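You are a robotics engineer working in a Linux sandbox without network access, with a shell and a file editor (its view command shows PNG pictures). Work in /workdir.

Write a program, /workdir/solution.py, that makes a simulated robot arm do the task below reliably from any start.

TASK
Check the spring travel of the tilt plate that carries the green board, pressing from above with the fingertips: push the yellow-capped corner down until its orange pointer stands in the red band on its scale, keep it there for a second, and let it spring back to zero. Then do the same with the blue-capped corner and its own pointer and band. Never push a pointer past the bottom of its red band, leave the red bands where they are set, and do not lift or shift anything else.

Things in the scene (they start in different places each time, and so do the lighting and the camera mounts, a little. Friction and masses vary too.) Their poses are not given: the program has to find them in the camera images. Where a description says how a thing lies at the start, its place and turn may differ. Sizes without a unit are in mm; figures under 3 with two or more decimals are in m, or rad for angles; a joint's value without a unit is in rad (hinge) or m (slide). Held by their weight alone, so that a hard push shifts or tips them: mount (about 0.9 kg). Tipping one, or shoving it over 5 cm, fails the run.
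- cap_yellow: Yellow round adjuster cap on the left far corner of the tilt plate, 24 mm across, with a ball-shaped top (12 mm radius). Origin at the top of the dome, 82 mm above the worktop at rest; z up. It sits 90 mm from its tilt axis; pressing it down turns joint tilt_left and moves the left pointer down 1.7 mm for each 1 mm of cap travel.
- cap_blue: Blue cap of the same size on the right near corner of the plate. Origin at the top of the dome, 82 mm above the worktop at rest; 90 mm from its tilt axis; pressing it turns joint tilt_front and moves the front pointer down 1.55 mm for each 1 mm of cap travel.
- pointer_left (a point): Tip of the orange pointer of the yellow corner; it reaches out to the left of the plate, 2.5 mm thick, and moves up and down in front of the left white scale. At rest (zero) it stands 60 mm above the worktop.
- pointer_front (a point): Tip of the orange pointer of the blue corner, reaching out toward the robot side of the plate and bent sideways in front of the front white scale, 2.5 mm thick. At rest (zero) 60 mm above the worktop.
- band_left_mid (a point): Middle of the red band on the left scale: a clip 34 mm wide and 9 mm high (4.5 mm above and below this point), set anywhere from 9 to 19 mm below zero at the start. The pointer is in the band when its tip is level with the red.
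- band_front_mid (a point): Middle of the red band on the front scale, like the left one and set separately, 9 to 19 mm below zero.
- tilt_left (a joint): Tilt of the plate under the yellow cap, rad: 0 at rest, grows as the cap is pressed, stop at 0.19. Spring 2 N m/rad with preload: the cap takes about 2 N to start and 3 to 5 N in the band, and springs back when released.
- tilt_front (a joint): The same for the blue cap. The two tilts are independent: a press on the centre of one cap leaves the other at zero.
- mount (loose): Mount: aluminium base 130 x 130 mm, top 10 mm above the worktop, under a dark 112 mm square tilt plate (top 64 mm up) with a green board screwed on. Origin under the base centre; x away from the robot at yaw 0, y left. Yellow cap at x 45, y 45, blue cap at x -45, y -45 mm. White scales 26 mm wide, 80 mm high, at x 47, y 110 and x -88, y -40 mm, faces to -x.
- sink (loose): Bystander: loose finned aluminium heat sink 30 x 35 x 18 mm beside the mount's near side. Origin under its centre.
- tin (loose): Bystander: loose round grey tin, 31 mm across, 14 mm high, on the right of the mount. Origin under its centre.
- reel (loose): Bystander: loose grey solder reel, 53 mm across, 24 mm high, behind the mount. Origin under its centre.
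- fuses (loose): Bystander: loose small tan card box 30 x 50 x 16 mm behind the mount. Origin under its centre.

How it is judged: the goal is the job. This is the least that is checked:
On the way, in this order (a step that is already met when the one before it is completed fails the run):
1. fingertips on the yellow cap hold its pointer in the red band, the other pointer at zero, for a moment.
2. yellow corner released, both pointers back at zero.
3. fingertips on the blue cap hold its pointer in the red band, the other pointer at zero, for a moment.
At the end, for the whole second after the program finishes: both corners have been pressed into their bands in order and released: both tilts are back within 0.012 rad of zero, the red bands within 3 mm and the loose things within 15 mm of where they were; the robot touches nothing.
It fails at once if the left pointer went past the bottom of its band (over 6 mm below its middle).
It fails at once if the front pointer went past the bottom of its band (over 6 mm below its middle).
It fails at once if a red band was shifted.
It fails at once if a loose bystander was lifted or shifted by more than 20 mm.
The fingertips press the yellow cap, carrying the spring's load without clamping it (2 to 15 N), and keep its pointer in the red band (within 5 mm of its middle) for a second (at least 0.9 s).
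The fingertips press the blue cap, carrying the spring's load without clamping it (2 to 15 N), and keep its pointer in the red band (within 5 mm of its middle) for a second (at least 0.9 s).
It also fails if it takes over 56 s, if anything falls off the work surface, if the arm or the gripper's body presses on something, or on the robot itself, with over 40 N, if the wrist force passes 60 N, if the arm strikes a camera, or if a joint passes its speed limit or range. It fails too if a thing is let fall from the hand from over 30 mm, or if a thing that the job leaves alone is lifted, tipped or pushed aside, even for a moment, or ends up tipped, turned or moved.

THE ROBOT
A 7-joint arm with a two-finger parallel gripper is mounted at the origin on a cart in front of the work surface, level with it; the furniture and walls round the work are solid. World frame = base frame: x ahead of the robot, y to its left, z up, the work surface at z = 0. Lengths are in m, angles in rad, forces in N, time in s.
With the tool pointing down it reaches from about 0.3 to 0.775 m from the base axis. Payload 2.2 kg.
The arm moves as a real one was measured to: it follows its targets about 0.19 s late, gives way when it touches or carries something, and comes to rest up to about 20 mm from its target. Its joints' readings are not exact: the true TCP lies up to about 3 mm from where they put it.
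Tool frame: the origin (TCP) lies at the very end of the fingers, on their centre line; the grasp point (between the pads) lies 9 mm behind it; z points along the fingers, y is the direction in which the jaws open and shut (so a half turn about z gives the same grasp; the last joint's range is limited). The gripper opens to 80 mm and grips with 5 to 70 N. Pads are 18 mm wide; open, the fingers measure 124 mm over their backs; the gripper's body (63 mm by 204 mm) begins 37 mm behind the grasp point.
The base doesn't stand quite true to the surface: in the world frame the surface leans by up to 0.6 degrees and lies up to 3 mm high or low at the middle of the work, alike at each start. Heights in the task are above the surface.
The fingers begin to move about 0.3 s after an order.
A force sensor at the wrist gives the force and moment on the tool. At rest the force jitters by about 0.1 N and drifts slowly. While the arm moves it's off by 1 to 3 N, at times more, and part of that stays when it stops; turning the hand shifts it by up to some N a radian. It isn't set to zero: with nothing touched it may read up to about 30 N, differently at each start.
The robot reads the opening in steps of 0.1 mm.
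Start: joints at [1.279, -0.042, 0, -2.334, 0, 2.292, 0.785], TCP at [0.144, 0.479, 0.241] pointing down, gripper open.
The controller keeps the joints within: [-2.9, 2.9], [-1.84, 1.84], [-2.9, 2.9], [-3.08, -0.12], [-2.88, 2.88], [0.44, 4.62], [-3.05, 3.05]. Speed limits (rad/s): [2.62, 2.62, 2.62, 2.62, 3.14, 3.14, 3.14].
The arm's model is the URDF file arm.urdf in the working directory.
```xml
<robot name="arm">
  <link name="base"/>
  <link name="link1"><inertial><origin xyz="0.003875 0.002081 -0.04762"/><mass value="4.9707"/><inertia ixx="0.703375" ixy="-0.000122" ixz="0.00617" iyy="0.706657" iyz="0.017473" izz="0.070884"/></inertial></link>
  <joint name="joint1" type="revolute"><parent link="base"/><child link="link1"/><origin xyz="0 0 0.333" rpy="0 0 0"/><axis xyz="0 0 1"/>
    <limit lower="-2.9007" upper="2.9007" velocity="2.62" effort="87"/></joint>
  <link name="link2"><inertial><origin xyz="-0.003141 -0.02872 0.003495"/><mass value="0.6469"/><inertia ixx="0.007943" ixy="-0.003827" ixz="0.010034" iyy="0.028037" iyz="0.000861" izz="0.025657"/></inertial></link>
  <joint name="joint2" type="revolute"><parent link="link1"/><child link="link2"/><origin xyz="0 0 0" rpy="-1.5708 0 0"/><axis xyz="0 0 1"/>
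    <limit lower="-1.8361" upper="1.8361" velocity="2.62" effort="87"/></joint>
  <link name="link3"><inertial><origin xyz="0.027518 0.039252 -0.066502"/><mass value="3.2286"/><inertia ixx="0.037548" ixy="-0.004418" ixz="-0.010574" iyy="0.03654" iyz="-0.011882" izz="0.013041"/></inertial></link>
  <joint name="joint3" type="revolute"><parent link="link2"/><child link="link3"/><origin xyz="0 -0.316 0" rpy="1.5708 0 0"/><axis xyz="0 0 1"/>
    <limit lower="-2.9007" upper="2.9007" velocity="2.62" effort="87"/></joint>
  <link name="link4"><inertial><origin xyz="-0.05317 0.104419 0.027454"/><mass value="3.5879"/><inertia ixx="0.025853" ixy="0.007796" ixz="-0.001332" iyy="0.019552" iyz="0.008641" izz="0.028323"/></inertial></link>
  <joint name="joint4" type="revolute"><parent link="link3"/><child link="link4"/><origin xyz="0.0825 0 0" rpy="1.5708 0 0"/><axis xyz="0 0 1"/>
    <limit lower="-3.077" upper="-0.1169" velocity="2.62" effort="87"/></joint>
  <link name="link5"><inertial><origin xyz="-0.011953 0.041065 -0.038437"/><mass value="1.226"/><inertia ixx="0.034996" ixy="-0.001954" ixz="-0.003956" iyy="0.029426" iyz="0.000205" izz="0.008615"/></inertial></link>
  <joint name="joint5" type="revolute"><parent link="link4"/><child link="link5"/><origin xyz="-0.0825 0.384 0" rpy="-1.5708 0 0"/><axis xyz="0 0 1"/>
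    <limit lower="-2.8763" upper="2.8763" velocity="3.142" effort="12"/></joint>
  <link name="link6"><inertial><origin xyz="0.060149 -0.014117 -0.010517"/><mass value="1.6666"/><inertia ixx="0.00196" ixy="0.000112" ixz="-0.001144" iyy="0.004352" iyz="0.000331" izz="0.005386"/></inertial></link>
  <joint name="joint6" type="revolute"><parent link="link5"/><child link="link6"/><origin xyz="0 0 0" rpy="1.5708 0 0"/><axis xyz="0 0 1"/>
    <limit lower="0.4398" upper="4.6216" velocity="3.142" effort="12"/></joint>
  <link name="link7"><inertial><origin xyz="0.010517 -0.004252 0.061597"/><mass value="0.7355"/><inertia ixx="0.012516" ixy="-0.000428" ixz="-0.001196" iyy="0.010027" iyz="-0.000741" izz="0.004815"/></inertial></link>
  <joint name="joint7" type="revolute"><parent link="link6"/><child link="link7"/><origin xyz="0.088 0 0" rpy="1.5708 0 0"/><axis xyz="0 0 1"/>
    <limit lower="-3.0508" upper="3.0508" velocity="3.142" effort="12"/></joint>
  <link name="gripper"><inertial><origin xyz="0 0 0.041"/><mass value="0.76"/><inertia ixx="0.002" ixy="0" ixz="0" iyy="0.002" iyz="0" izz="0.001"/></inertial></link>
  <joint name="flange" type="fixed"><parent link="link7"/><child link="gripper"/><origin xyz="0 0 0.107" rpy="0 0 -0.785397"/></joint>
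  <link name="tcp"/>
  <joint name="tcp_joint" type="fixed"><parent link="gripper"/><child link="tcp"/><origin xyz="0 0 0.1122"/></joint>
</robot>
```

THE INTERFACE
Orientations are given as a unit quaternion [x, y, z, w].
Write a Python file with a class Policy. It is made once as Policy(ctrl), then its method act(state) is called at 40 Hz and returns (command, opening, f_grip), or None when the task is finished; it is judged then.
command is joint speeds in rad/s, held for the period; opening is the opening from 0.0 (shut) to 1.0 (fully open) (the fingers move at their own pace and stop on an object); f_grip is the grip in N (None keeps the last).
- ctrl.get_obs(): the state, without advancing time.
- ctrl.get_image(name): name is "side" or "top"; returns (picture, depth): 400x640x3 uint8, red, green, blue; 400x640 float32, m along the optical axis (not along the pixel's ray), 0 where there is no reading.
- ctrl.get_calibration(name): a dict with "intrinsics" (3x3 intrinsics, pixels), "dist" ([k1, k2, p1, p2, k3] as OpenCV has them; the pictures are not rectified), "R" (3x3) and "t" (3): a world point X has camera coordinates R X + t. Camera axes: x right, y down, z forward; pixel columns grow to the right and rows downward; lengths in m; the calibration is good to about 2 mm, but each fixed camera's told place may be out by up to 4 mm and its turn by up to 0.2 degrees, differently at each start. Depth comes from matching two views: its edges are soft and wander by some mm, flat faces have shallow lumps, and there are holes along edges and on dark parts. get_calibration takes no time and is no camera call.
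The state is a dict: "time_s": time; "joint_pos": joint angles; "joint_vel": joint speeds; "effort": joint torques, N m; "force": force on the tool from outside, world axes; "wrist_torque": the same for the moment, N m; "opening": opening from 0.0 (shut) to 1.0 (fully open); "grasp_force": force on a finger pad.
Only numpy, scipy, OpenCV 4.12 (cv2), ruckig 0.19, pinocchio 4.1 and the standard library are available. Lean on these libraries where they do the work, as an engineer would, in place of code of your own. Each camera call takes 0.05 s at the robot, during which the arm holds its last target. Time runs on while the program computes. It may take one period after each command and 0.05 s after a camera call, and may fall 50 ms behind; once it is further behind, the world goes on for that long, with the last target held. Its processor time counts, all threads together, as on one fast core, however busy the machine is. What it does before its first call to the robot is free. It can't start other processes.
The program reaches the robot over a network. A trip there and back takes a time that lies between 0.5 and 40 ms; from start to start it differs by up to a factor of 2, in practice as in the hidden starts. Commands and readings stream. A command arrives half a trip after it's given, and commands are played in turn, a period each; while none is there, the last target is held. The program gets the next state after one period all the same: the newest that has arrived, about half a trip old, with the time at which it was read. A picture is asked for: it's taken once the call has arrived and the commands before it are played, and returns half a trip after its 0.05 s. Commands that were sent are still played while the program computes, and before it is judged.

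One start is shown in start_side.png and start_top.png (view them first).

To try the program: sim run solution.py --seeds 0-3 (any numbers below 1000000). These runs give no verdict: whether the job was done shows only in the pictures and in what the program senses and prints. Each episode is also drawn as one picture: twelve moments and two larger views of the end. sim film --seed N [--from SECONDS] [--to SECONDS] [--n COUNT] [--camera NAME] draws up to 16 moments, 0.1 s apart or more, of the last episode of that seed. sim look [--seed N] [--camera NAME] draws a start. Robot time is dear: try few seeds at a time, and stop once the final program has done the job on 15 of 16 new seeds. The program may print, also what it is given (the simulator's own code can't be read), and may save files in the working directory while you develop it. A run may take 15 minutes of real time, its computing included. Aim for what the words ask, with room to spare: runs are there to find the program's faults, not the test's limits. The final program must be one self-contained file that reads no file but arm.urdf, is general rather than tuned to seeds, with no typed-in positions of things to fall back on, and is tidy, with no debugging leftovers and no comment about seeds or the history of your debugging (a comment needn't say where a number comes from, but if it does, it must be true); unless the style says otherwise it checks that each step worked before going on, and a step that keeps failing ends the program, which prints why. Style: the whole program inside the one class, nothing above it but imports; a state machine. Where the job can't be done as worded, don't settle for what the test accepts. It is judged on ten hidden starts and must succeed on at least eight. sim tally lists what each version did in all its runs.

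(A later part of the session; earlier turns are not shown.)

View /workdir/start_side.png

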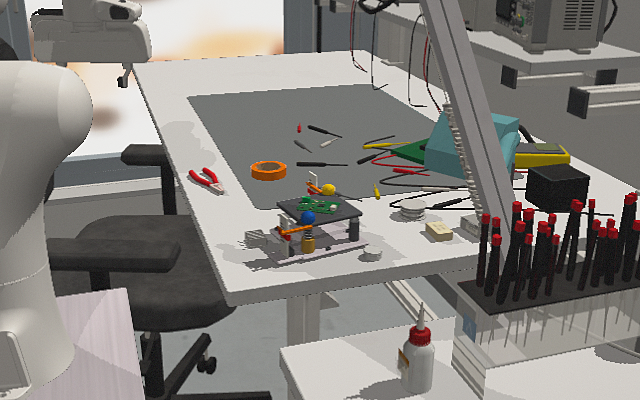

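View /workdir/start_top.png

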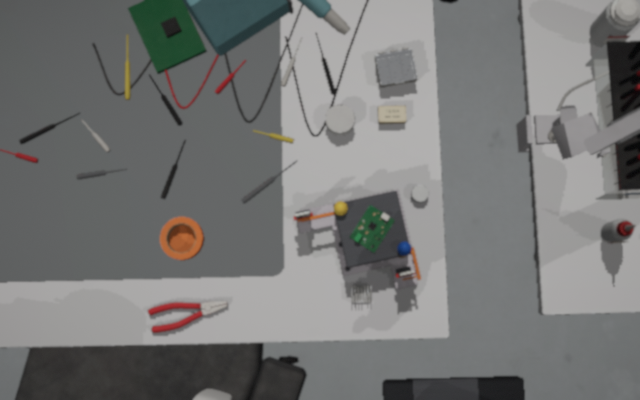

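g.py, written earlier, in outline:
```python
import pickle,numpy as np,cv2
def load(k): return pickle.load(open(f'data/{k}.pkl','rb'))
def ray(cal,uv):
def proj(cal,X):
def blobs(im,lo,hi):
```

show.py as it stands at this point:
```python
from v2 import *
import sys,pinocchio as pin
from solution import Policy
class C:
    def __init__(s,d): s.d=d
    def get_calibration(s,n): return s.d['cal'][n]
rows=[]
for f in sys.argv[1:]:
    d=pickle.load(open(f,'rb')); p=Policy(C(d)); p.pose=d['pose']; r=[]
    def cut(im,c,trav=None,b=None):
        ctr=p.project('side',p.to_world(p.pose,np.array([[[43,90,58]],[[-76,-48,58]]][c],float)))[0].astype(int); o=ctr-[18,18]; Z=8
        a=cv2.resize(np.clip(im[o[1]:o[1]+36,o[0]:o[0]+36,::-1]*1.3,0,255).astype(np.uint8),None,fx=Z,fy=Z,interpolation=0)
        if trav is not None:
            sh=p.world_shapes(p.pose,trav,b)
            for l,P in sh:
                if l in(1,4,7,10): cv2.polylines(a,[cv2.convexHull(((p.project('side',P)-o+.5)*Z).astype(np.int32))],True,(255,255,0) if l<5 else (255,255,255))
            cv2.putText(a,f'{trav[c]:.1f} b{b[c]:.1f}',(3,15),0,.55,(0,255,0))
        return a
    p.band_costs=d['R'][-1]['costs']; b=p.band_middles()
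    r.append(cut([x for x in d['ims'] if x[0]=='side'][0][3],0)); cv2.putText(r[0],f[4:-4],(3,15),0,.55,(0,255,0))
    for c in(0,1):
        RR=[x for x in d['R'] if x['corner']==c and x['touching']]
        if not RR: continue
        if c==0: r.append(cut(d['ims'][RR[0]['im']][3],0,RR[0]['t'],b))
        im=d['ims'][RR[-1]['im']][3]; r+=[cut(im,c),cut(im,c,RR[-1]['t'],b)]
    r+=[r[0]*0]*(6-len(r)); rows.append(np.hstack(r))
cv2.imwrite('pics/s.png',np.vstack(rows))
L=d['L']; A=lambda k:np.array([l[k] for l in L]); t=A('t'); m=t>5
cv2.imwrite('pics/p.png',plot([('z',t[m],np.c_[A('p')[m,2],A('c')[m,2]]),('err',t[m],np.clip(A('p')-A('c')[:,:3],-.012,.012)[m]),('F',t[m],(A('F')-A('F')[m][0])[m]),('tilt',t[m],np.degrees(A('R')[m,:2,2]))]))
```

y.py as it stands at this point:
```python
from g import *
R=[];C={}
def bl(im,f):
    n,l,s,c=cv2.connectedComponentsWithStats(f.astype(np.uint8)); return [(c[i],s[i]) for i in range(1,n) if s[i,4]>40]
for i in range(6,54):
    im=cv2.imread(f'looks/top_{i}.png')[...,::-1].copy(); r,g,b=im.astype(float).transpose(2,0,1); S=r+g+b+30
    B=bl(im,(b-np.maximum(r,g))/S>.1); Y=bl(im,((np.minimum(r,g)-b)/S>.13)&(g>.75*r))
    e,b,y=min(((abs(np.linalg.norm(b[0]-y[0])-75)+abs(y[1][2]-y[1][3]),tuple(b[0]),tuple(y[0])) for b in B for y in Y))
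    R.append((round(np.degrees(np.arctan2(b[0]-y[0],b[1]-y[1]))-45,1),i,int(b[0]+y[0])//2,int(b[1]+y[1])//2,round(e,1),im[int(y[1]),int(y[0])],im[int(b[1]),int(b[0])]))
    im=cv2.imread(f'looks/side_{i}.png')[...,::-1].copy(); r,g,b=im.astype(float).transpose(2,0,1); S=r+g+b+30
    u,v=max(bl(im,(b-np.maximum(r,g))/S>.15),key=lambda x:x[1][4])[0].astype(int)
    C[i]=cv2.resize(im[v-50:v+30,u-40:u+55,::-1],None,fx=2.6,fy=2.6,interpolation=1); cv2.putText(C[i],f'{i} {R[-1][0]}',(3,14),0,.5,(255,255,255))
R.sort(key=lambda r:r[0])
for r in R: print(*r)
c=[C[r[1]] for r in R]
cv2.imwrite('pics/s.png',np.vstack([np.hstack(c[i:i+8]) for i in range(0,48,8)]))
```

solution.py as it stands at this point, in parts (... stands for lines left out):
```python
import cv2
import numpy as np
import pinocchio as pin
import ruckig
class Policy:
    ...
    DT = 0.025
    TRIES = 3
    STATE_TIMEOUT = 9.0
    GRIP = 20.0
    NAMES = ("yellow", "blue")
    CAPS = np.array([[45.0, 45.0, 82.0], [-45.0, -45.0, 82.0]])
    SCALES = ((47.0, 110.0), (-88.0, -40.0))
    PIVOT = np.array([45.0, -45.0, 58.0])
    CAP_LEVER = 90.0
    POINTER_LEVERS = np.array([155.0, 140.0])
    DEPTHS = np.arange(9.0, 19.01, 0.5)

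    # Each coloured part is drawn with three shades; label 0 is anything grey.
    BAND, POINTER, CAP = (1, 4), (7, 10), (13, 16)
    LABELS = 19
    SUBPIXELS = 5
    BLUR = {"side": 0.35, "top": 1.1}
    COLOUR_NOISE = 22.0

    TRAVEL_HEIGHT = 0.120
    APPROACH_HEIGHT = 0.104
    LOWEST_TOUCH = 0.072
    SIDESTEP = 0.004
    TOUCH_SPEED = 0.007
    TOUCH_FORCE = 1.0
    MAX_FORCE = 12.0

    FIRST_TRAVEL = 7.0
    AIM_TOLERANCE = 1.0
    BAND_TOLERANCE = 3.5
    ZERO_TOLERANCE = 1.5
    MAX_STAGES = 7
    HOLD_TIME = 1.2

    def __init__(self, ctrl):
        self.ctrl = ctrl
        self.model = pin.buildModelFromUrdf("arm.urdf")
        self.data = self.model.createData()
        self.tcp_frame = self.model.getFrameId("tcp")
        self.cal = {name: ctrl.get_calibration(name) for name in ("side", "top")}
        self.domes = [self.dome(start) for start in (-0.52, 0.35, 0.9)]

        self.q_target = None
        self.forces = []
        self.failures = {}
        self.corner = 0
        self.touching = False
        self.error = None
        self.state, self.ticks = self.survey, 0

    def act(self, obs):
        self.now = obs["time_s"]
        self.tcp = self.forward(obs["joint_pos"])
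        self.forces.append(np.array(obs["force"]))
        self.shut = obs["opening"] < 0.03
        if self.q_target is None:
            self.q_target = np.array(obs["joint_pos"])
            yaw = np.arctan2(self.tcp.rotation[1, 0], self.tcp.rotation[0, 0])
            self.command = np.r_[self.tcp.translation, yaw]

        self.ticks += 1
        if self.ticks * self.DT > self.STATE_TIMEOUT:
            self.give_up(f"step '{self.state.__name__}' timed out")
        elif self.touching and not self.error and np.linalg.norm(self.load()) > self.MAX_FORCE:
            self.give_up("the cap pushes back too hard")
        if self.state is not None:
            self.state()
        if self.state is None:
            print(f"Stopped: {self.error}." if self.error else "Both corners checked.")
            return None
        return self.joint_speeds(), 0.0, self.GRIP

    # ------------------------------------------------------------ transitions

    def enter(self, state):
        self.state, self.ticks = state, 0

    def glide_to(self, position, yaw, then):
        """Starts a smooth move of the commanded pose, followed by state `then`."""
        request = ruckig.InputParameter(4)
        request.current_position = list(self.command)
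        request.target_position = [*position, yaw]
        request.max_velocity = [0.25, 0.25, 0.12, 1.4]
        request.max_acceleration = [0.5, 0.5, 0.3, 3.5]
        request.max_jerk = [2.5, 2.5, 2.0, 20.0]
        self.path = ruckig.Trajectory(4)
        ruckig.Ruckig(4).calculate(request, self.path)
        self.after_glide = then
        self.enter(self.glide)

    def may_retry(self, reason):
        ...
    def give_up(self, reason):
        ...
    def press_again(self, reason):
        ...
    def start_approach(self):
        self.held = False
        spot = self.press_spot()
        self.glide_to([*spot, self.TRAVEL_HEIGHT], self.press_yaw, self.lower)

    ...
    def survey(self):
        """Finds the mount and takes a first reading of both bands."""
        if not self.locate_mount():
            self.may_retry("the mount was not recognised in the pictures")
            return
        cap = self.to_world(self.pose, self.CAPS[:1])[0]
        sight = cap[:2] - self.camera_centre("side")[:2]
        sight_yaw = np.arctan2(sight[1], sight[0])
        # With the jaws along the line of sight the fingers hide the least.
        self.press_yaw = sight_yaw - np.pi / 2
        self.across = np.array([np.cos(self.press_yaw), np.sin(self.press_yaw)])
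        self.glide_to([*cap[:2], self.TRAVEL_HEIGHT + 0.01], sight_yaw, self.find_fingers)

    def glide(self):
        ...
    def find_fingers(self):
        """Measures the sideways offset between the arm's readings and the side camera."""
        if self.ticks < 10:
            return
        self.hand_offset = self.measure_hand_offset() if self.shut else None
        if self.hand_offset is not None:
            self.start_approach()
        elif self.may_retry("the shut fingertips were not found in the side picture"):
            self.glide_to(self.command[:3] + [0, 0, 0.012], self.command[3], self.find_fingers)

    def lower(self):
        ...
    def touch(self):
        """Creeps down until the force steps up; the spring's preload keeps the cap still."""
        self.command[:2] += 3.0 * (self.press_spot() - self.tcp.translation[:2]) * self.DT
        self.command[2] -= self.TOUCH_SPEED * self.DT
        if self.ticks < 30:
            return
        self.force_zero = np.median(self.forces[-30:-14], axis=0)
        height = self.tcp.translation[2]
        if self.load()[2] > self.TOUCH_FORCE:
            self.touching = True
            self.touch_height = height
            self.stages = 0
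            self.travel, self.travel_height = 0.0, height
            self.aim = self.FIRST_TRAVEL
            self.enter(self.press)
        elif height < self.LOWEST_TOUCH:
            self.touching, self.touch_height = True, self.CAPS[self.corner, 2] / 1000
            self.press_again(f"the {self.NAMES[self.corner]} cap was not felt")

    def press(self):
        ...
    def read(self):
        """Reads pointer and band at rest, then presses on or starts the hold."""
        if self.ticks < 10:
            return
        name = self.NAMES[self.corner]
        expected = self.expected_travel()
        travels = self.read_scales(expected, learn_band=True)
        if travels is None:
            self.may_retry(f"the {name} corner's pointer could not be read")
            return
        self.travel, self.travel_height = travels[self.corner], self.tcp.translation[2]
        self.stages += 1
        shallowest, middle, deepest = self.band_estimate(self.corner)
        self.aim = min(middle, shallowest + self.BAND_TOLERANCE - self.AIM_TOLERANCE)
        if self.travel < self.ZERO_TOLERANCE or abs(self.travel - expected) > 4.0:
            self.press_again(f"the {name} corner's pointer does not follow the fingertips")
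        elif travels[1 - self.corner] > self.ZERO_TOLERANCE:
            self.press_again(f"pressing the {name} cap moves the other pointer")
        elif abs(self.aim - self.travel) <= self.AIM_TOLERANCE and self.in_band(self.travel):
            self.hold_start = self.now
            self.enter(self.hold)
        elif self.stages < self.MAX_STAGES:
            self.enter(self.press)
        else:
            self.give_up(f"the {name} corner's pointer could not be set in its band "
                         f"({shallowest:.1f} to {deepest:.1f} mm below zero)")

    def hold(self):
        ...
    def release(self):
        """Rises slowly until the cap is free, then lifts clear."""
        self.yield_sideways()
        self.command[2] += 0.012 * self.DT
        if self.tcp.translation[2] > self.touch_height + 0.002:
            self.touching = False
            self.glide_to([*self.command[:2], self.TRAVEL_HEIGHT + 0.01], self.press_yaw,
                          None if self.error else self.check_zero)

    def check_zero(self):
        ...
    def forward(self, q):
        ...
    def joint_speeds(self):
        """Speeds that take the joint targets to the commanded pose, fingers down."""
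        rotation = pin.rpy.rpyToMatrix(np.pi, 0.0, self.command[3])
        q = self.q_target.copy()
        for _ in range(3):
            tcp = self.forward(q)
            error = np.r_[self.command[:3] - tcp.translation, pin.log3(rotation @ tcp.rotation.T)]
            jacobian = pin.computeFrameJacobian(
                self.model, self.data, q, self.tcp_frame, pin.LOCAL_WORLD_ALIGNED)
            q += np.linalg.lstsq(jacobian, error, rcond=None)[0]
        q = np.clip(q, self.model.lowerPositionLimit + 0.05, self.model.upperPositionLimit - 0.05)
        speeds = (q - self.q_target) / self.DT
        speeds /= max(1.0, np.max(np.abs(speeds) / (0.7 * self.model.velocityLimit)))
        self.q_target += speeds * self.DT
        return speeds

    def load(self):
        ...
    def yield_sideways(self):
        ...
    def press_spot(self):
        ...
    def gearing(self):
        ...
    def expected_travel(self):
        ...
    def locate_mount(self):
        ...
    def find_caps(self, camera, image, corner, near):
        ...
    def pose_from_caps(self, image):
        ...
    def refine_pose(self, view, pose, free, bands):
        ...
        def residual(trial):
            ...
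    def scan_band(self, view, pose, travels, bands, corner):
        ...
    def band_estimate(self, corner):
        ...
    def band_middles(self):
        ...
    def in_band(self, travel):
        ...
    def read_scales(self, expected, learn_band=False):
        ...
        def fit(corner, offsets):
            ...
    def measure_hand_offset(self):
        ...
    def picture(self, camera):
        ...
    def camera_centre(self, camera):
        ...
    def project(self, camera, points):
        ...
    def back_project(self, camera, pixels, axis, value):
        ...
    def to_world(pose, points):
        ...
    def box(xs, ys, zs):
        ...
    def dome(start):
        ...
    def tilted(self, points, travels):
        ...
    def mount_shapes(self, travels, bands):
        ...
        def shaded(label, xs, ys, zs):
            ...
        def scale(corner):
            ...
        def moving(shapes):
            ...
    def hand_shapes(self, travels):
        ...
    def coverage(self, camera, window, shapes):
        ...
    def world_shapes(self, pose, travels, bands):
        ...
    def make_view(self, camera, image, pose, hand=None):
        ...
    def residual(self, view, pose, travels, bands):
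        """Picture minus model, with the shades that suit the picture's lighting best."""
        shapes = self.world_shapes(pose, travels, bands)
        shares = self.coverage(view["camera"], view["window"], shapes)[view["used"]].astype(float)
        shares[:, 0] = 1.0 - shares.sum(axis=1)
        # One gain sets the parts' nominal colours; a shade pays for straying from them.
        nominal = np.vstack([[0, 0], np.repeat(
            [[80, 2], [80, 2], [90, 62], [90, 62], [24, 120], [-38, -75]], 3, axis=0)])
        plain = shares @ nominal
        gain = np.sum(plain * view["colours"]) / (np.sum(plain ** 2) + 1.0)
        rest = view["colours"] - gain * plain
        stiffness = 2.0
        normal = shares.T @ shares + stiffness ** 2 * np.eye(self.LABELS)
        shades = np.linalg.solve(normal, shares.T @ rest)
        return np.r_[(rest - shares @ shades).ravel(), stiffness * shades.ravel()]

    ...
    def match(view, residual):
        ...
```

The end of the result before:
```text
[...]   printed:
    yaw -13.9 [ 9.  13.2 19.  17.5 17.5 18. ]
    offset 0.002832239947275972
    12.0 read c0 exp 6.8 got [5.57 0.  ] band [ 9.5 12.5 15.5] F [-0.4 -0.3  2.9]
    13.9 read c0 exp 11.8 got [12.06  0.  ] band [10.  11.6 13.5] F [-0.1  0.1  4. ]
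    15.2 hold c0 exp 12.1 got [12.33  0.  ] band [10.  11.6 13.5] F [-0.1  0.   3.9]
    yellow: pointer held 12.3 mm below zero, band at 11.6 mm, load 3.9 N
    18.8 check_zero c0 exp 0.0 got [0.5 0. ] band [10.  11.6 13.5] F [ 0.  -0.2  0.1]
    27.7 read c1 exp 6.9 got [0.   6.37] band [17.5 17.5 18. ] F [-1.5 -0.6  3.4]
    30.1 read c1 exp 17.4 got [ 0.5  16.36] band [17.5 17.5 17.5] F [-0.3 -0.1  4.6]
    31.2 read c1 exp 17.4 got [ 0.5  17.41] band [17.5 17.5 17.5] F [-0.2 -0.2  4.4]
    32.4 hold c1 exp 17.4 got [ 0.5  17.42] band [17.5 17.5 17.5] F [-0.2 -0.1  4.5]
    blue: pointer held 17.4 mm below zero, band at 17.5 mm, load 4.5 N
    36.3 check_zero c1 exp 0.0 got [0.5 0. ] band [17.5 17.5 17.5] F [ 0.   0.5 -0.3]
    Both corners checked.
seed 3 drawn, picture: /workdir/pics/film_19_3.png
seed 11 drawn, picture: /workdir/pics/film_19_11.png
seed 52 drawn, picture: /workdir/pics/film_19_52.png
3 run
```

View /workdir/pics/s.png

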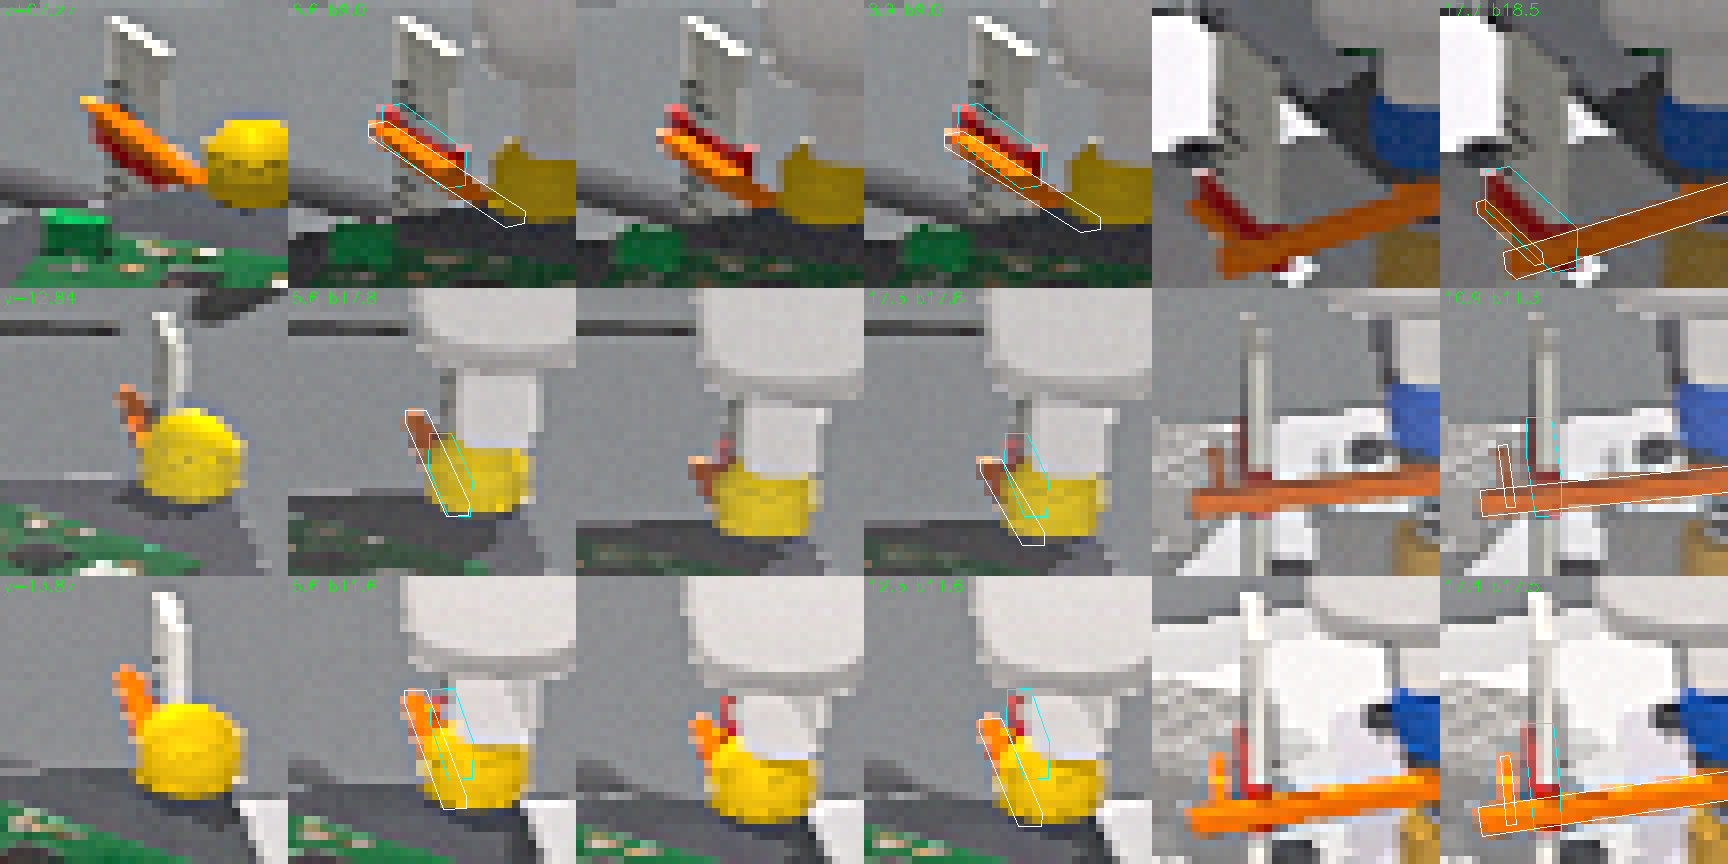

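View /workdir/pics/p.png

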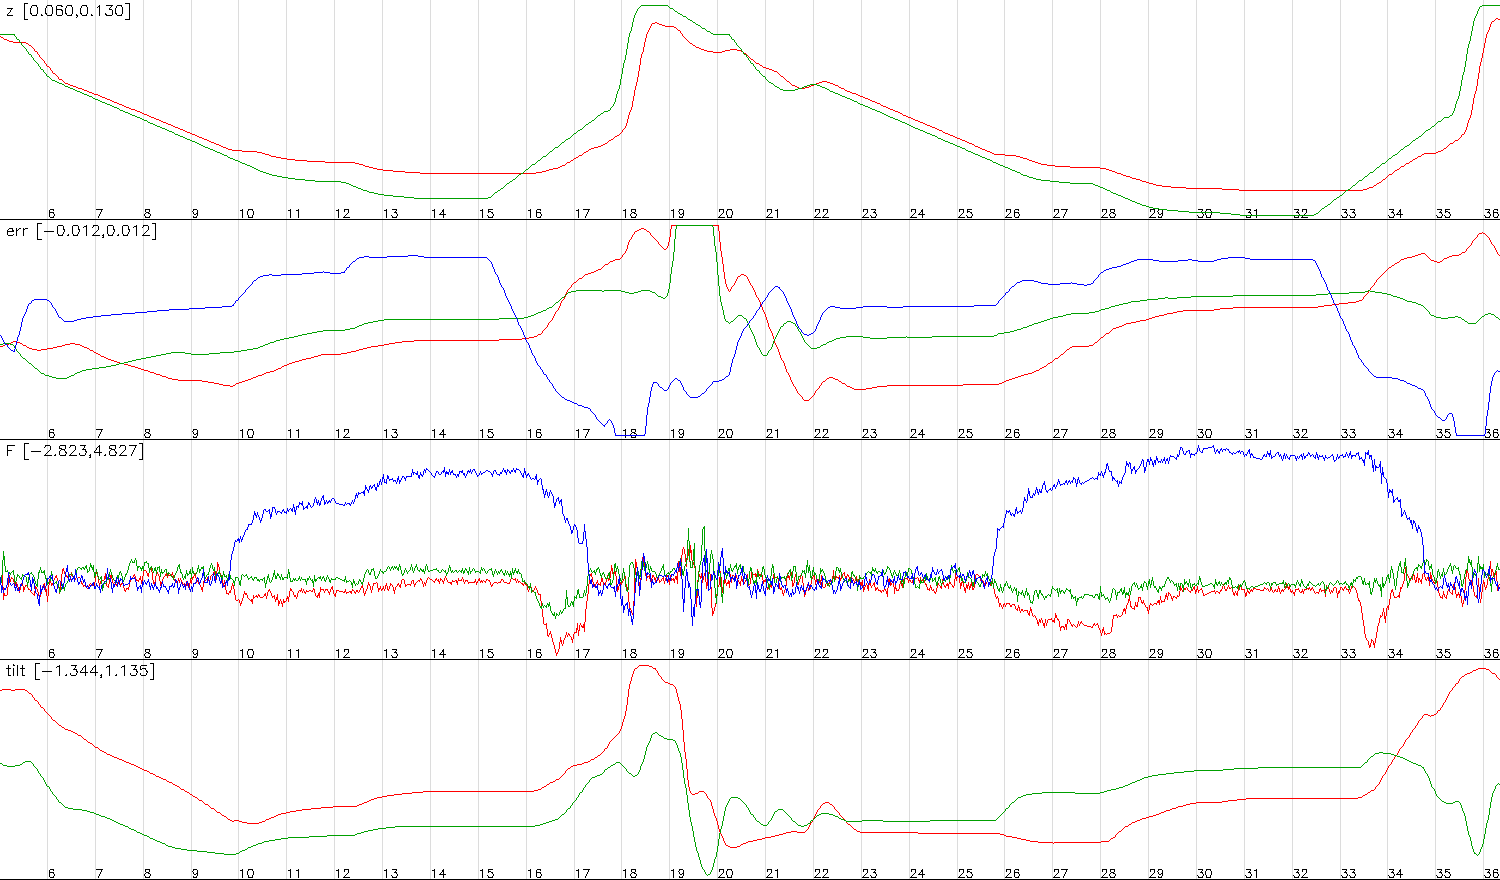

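```bash
cd /workdir; python3 - <<'E'
s=open('solution.py').read()
def rep(a,b):
    global s
    assert s.count(a)==1,(s.count(a),a); s=s.replace(a,b)
rep('''    LABELS = 19
''','''    LABELS = 19
    NOMINAL_COLOURS = np.vstack([[0, 0], np.repeat(
        [[80, 2], [80, 2], [90, 62], [90, 62], [24, 120], [-38, -75]], 3, axis=0)])
    SHADE_STIFFNESS = 2.0
''')
rep('''        nominal = np.vstack([[0, 0], np.repeat(
            [[80, 2], [80, 2], [90, 62], [90, 62], [24, 120], [-38, -75]], 3, axis=0)])
        plain = shares @ nominal
''','''        plain = shares @ self.NOMINAL_COLOURS
''')
rep('''        stiffness = 2.0
        normal = shares.T @ shares + stiffness ** 2''','''        normal = shares.T @ shares + self.SHADE_STIFFNESS ** 2''')
rep("ravel(), stiffness * shades","ravel(), self.SHADE_STIFFNESS * shades")
rep("    SIDESTEP = 0.004\n","    SIDESTEP = 0.004\n    LEAN = 0.1\n")
rep("ZERO_TOLERANCE = 1.5","ZERO_TOLERANCE = 1.8")
rep("MAX_STAGES = 7","MAX_STAGES = 8")
rep('''        self.q_target = None
        self.forces = []
        self.failures = {}
        self.corner = 0
        self.touching = False
        self.error = None
''','''        self.now = self.tcp = self.shut = None
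        self.forces, self.force_zero = [], np.zeros(3)
        self.q_target = None
        self.command = None             # x, y, z, yaw, lean
        self.path = self.after_glide = None

        self.pose = None
        self.band_costs = None          # per corner, the misfit at each of DEPTHS
        self.across = None              # level direction to the right in the side picture
        self.press_angles = None
        self.hand_offset = None

        self.corner = 0
        self.touching = self.held = False
        self.touch_height = self.travel_height = self.hold_start = None
        self.travel = self.aim = 0.0
        self.stages = 0

        self.failures, self.error = {}, None
''')
rep("np.r_[self.tcp.translation, yaw]","np.r_[self.tcp.translation, yaw, 0.0]")
rep("def glide_to(self, position, yaw, then)","def glide_to(self, position, angles, then)")
rep("InputParameter(4)","InputParameter(5)");rep("Trajectory(4)","Trajectory(5)");rep("Ruckig(4)","Ruckig(5)")
rep("[*position, yaw]","[*position, *angles]")
rep("0.12, 1.4]","0.12, 1.4, 0.5]");rep("0.3, 3.5]","0.3, 3.5, 1.5]");rep("2.0, 20.0]","2.0, 20.0, 10.0]")
rep('''        self.held = False
        spot = self.press_spot()
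        self.glide_to([*spot, self.TRAVEL_HEIGHT], self.press_yaw, self.lower)
''','''        self.held, self.stages = False, 0
        self.glide_to([*self.press_spot(), self.TRAVEL_HEIGHT], self.press_angles, self.lower)

    def start_press(self):
        """Takes the present height for the top of the cap, and begins with a safe travel."""
        self.touching = True
        self.touch_height = self.travel_height = self.tcp.translation[2]
        self.travel, self.aim = 0.0, self.FIRST_TRAVEL
        self.enter(self.press)
''')
rep('''        # With the jaws along the line of sight the fingers hide the least.
        self.press_yaw = sight_yaw - np.pi / 2
        self.across = np.array([np.cos(self.press_yaw), np.sin(self.press_yaw)])
        self.glide_to([*cap[:2], self.TRAVEL_HEIGHT + 0.01], sight_yaw, self.find_fingers)
''','''        self.across = np.array([np.sin(sight_yaw), -np.cos(sight_yaw)])
        # The hand hides least with its jaws along the line of sight, leaning from the camera.
        self.press_angles = (sight_yaw - np.pi / 2, self.LEAN)
        self.glide_to([*cap[:2], self.CLEAR_HEIGHT], (sight_yaw, 0.0), self.find_fingers)
''')
rep("    TRAVEL_HEIGHT = 0.120\n","    CLEAR_HEIGHT = 0.130\n    TRAVEL_HEIGHT = 0.120\n")
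rep("self.command[3], self.find_fingers","self.command[3:], self.find_fingers")
rep('''        self.force_zero = np.median(self.forces[-30:-14], axis=0)
        height = self.tcp.translation[2]
        if self.load()[2] > self.TOUCH_FORCE:
            self.touching = True
            self.touch_height = height
            self.stages = 0
            self.travel, self.travel_height = 0.0, height
            self.aim = self.FIRST_TRAVEL
            self.enter(self.press)
        elif height < self.LOWEST_TOUCH:''','''        self.force_zero = np.median(self.forces[-min(self.ticks, 80):-14], axis=0)
        if self.load()[2] > self.TOUCH_FORCE:
            self.start_press()
        elif self.tcp.translation[2] < self.LOWEST_TOUCH:''')
rep('''        self.travel, self.travel_height = travels[self.corner], self.tcp.translation[2]
        self.stages += 1
''','''        slipped = self.travel > 0 and abs(travels[self.corner] - expected) > 4.0
        self.travel, self.travel_height = travels[self.corner], self.tcp.translation[2]
        unmoved = self.travel < self.ZERO_TOLERANCE
        self.stages += 1
''')
rep('''        if self.travel < self.ZERO_TOLERANCE or abs(self.travel - expected) > 4.0:
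''','''        if unmoved and self.load()[2] < self.TOUCH_FORCE and self.travel_height > self.LOWEST_TOUCH:
            # The force step was not the cap: it is still further down.
            self.start_press()
        elif unmoved or slipped:
''')
rep("self.TRAVEL_HEIGHT + 0.01], self.press_yaw,","self.CLEAR_HEIGHT], self.press_angles,")
rep("rpyToMatrix(np.pi, 0.0, self.command[3])","rpyToMatrix(np.pi - self.command[4], 0.0, self.command[3])")
open('solution.py','w').write(s)
s=open('show.py').read()
rep("def cut(im,c,trav=None,b=None):","def cut(im,c,trav=None,b=None,R=None):")
rep("            cv2.putText(a,f'{trav","""            p.tcp=pin.SE3(R['tcp']); p.hand_offset=d['off']; p.across=d['across']; p.touching=True; p.corner=c
            for l,P in p.hand_shapes(trav): cv2.polylines(a,[cv2.convexHull(((p.project('side',P)-o+.5)*Z).astype(np.int32))],True,(255,0,255))
            cv2.putText(a,f'{trav""")
rep("RR[0]['t'],b)","RR[0]['t'],b,RR[0])");rep("RR[-1]['t'],b)","RR[-1]['t'],b,RR[-1])")
open('show.py','w').write(s)
E
cat > t2.py <<'E'
from g import *
from solution import Policy
d=load(0)
class C:
    def get_calibration(s,n): return d[n+'_cal']
p=Policy(C()); o=[]
for i in range(6,54):
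    im=cv2.imread(f'looks/top_{i}.png')[...,::-1].astype(np.float32); pose=p.pose_from_caps(im)
    q,m=p.refine_pose(p.make_view('top',im,pose),pose,(0,1,3),np.full(2,14.)); o.append((i,round(np.degrees(q[3])),round(float(m),2)))
print(o)
E
python3 t2.py; rm log/*; cat solution.py wrap.txt > dev.py; sim run dev.py --seeds 52,1,10,44,32 | grep -v drawn; python3 show.py log/*
```

View /workdir/pics/s.png

```text
[(6, 12, 0.96), (7, -3, 0.93), (8, -13, 0.94), (9, 18, 0.94), (10, -8, 0.93), (11, -14, 0.96), (12, 18, 0.94), (13, -1, 0.96), (14, 19, 0.96), (15, -13, 0.96), (16, -10, 0.93), (17, 0, 0.94), (18, 0, 0.93), (19, 5, 0.92), (20, -5, 0.95), (21, 10, 0.94), (22, 9, 0.94), (23, -8, 0.96), (24, 4, 0.97), (25, -2, 0.94), (26, 12, 0.97), (27, -4, 0.92), (28, -12, 0.96), (29, 5, 0.96), (30, 6, 0.94), (31, 2, 0.93), (32, -3, 0.95), (33, -10, 0.97), (34, 22, 0.98), (35, -10, 0.97), (36, 1, 0.96), (37, -3, 0.97), (38, 9, 0.96), (39, -3, 0.96), (40, -14, 0.97), (41, 19, 0.96), (42, -13, 0.97), (43, 17, 0.94), (44, 22, 0.96), (45, -1, 0.95), (46, 9, 0.96), (47, 3, 0.97), (48, -11, 0.93), (49, 13, 0.98), (50, 2, 0.96), (51, -8, 0.96), (52, -14, 0.97), (53, 4, 0.96)]
seed 52: ran (38.13 s, 0.78 s of it while the program computed)
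  peaks (forces smoothed over 0.04 s; joint_speed as a share of its limit): {'wrist_N': 5.31, 'joint_speed': 0.42}
  printed:
    yaw -13.9 [ 9.  13.2 19.  17.5 17.5 18. ]
    offset 0.002832239947275972
    12.0 read c0 exp 6.8 got [6.06 0.  ] band [12.5 13.4 14.5] F [-0.4 -0.3  3. ]
    14.1 read c0 exp 13.3 got [12.79  0.  ] band [12.5 13.3 13.5] F [-0.1  0.1  4.1]
    15.3 hold c0 exp 12.8 got [12.8  0. ] band [12.5 13.3 13.5] F [-0.   0.   4.1]
    yellow: pointer held 12.8 mm below zero, band at 13.3 mm, load 4.1 N
    19.0 check_zero c0 exp 0.0 got [0.5 0. ] band [12.5 13.3 13.5] F [-0.  -0.3  0.4]
    28.0 read c1 exp 6.8 got [0.   6.33] band [17.5 17.5 17.5] F [-1.5 -0.4  3.6]
    30.5 read c1 exp 17.4 got [ 0.5  16.35] band [17.5 17.5 17.5] F [-0.3 -0.2  4.6]
    31.5 read c1 exp 17.4 got [ 0.5  17.37] band [17.5 17.5 17.5] F [-0.2 -0.   4.5]
    32.8 hold c1 exp 17.4 got [ 0.5  17.39] band [17.5 17.5 17.5] F [-0.3 -0.   4.5]
    blue: pointer held 17.4 mm below zero, band at 17.5 mm, load 4.5 N
    36.7 check_zero c1 exp 0.0 got [0.5 0. ] band [17.5 17.5 17.5] F [ 0.1  0.4 -0.1]
    Both corners checked.
seed 1: ran (37.25 s, 0.72 s of it while the program computed)
  peaks (forces smoothed over 0.04 s; joint_speed as a share of its limit): {'wrist_N': 4.69, 'joint_speed': 0.43}
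  printed:
    yaw 20.9 [16.  16.  16.  12.5 12.5 12.5]
    offset 0.0024118088115803846
    11.9 read c0 exp 6.8 got [6.57 0.  ] band [16. 16. 16.] F [-0.3 -0.2  2.7]
    14.0 read c0 exp 15.9 got [14.61  0.  ] band [16. 16. 16.] F [-0.3  0.1  4. ]
    15.0 read c0 exp 15.9 got [15.87  0.  ] band [16. 16. 16.] F [-0.2 -0.   4.2]
    16.2 hold c0 exp 15.9 got [15.88  0.  ] band [16. 16. 16.] F [-0.2 -0.   4.1]
    yellow: pointer held 15.9 mm below zero, band at 16.0 mm, load 4.1 N
    20.1 check_zero c0 exp 0.0 got [0. 0.] band [16. 16. 16.] F [-0.2 -0.1 -0.3]
    29.3 read c1 exp 7.0 got [-0.5   6.72] band [12.5 12.5 12.5] F [-1.1 -0.1  3.3]
    31.1 read c1 exp 12.4 got [-0.5  12.16] band [12.5 12.5 12.5] F [-0.2 -0.   3.9]
    32.3 hold c1 exp 12.2 got [-1.   12.18] band [12.5 12.5 12.5] F [-0.4 -0.1  4.1]
    blue: pointer held 12.2 mm below zero, band at 12.5 mm, load 4.1 N
    35.9 check_zero c1 exp 0.0 got [0.  0.5] band [12.5 12.5 12.5] F [-0.1  0.2  0.1]
    Both corners checked.
seed 10: ran (37.66 s, 0.8 s of it while the program computed)
  peaks (forces smoothed over 0.04 s; joint_speed as a share of its limit): {'wrist_N': 5.16, 'joint_speed': 0.42}
  printed:
    yaw -8.5 [ 9.   9.5 11.5 16.5 17.6 18.5]
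    offset -0.0037140203097576225
    12.1 read c0 exp 6.9 got [6.39 0.  ] band [ 9.   9.9 11. ] F [0.1 0.1 2.9]
    13.6 read c0 exp 9.8 got [8.77 0.  ] band [ 9.5 10.2 11. ] F [-0.   0.   3.4]
    14.7 read c0 exp 10.0 got [10.53  0.  ] band [ 9.5 10.3 11. ] F [-0.1  0.1  3.4]
    15.9 hold c0 exp 10.5 got [10.55  0.  ] band [ 9.5 10.3 11. ] F [-0.1  0.2  3.3]
    yellow: pointer held 10.5 mm below zero, band at 10.3 mm, load 3.3 N
    19.4 check_zero c0 exp 0.0 got [0.5 0. ] band [ 9.5 10.3 11. ] F [ 0.1  0.1 -0.2]
    28.6 read c1 exp 7.0 got [0.5  6.49] band [17.  17.5 18. ] F [-1.1 -0.3  3.4]
    31.1 read c1 exp 17.4 got [ 0.   16.64] band [17.  17.5 18. ] F [-0.3  0.2  4.9]
    32.3 hold c1 exp 16.7 got [ 0.5  16.66] band [17.  17.5 18. ] F [-0.3  0.1  4.9]
    blue: pointer held 16.7 mm below zero, band at 17.5 mm, load 4.9 N
    36.3 check_zero c1 exp 0.0 got [0.5 0. ] band [17.  17.5 18. ] F [-0.3  0.   0.2]
    Both corners checked.
seed 44: ran (52.2 s, 0.64 s of it while the program computed)
  peaks (forces smoothed over 0.04 s; joint_speed as a share of its limit): {'wrist_N': 3.99, 'joint_speed': 0.44}
  printed:
    yaw 21.7 [10.  10.8 11.5 17.5 17.8 18. ]
    offset 0.00044433223988287905
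    11.6 read c0 exp 6.8 got [6.34 0.  ] band [10.5 10.6 11. ] F [-0.5 -0.1  2.8]
    13.2 read c0 exp 10.4 got [9.95 0.  ] band [10.5 10.6 11. ] F [-0.3 -0.2  3.3]
    14.4 hold c0 exp 10.0 got [9.96 0.  ] band [10.5 10.6 11. ] F [-0.4 -0.2  3.3]
    yellow: pointer held 10.0 mm below zero, band at 10.6 mm, load 3.3 N
    17.8 check_zero c0 exp 0.0 got [0. 0.] band [10.5 10.6 11. ] F [-0.3 -0.  -0.1]
    26.9 read c1 exp 6.9 got [2.   6.66] band [17.5 18.  18. ] F [-1.  -0.5  3.4]
    Trying again: pressing the blue cap moves the other pointer.
    29.9 check_zero c1 exp 0.0 got [0. 0.] band [17.5 18.  18. ] F [-0.  -0.1 -0. ]
    37.4 read c1 exp 6.9 got [2.   6.62] band [18. 18. 18.] F [-1.  -0.4  3.5]
    Trying again: pressing the blue cap moves the other pointer.
    40.4 check_zero c1 exp 0.0 got [0. 0.] band [18. 18. 18.] F [ 0.2 -0.2 -0.2]
    47.9 read c1 exp 6.9 got [2.   6.91] band [18. 18. 18.] F [-1.1 -0.3  3.4]
    Stopped: pressing the blue cap moves the other pointer.
seed 32: ran (38.84 s, 0.83 s of it while the program computed)
  peaks (forces smoothed over 0.04 s; joint_speed as a share of its limit): {'wrist_N': 5.36, 'joint_speed': 0.42}
  printed:
    yaw -2.3 [11.5 13.9 18.5 17.5 17.9 18. ]
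    offset -0.0017911654306920965
    12.2 read c0 exp 6.8 got [5.33 0.  ] band [12.5 13.9 15. ] F [-0.1 -0.1  2.9]
    14.2 read c0 exp 13.8 got [12.79  0.  ] band [13.5 14.1 14.5] F [-0.2  0.2  3.7]
    15.3 read c0 exp 13.9 got [13.92  0.  ] band [13.5 14.1 14.5] F [-0.1  0.2  3.9]
    16.5 hold c0 exp 13.9 got [13.93  0.  ] band [13.5 14.1 14.5] F [-0.   0.2  3.9]
    yellow: pointer held 13.9 mm below zero, band at 14.1 mm, load 3.9 N
    20.3 check_zero c0 exp 0.0 got [-0.5  0. ] band [13.5 14.1 14.5] F [-0.2  0.1  0.1]
    29.7 read c1 exp 7.1 got [0.   7.06] band [18. 18. 18.] F [-1.2 -0.4  3.5]
    32.2 read c1 exp 17.8 got [-0.5  17.09] band [18. 18. 18.] F [-0.2 -0.2  4.5]
    33.4 hold c1 exp 17.1 got [-0.5 17.1] band [18. 18. 18.] F [-0.2 -0.2  4.6]
    blue: pointer held 17.1 mm below zero, band at 18.0 mm, load 4.6 N
    37.4 check_zero c1 exp 0.0 got [-0.5  0. ] band [18. 18. 18.] F [-0.1 -0.1 -0.1]
    Both corners checked.
5 run
```

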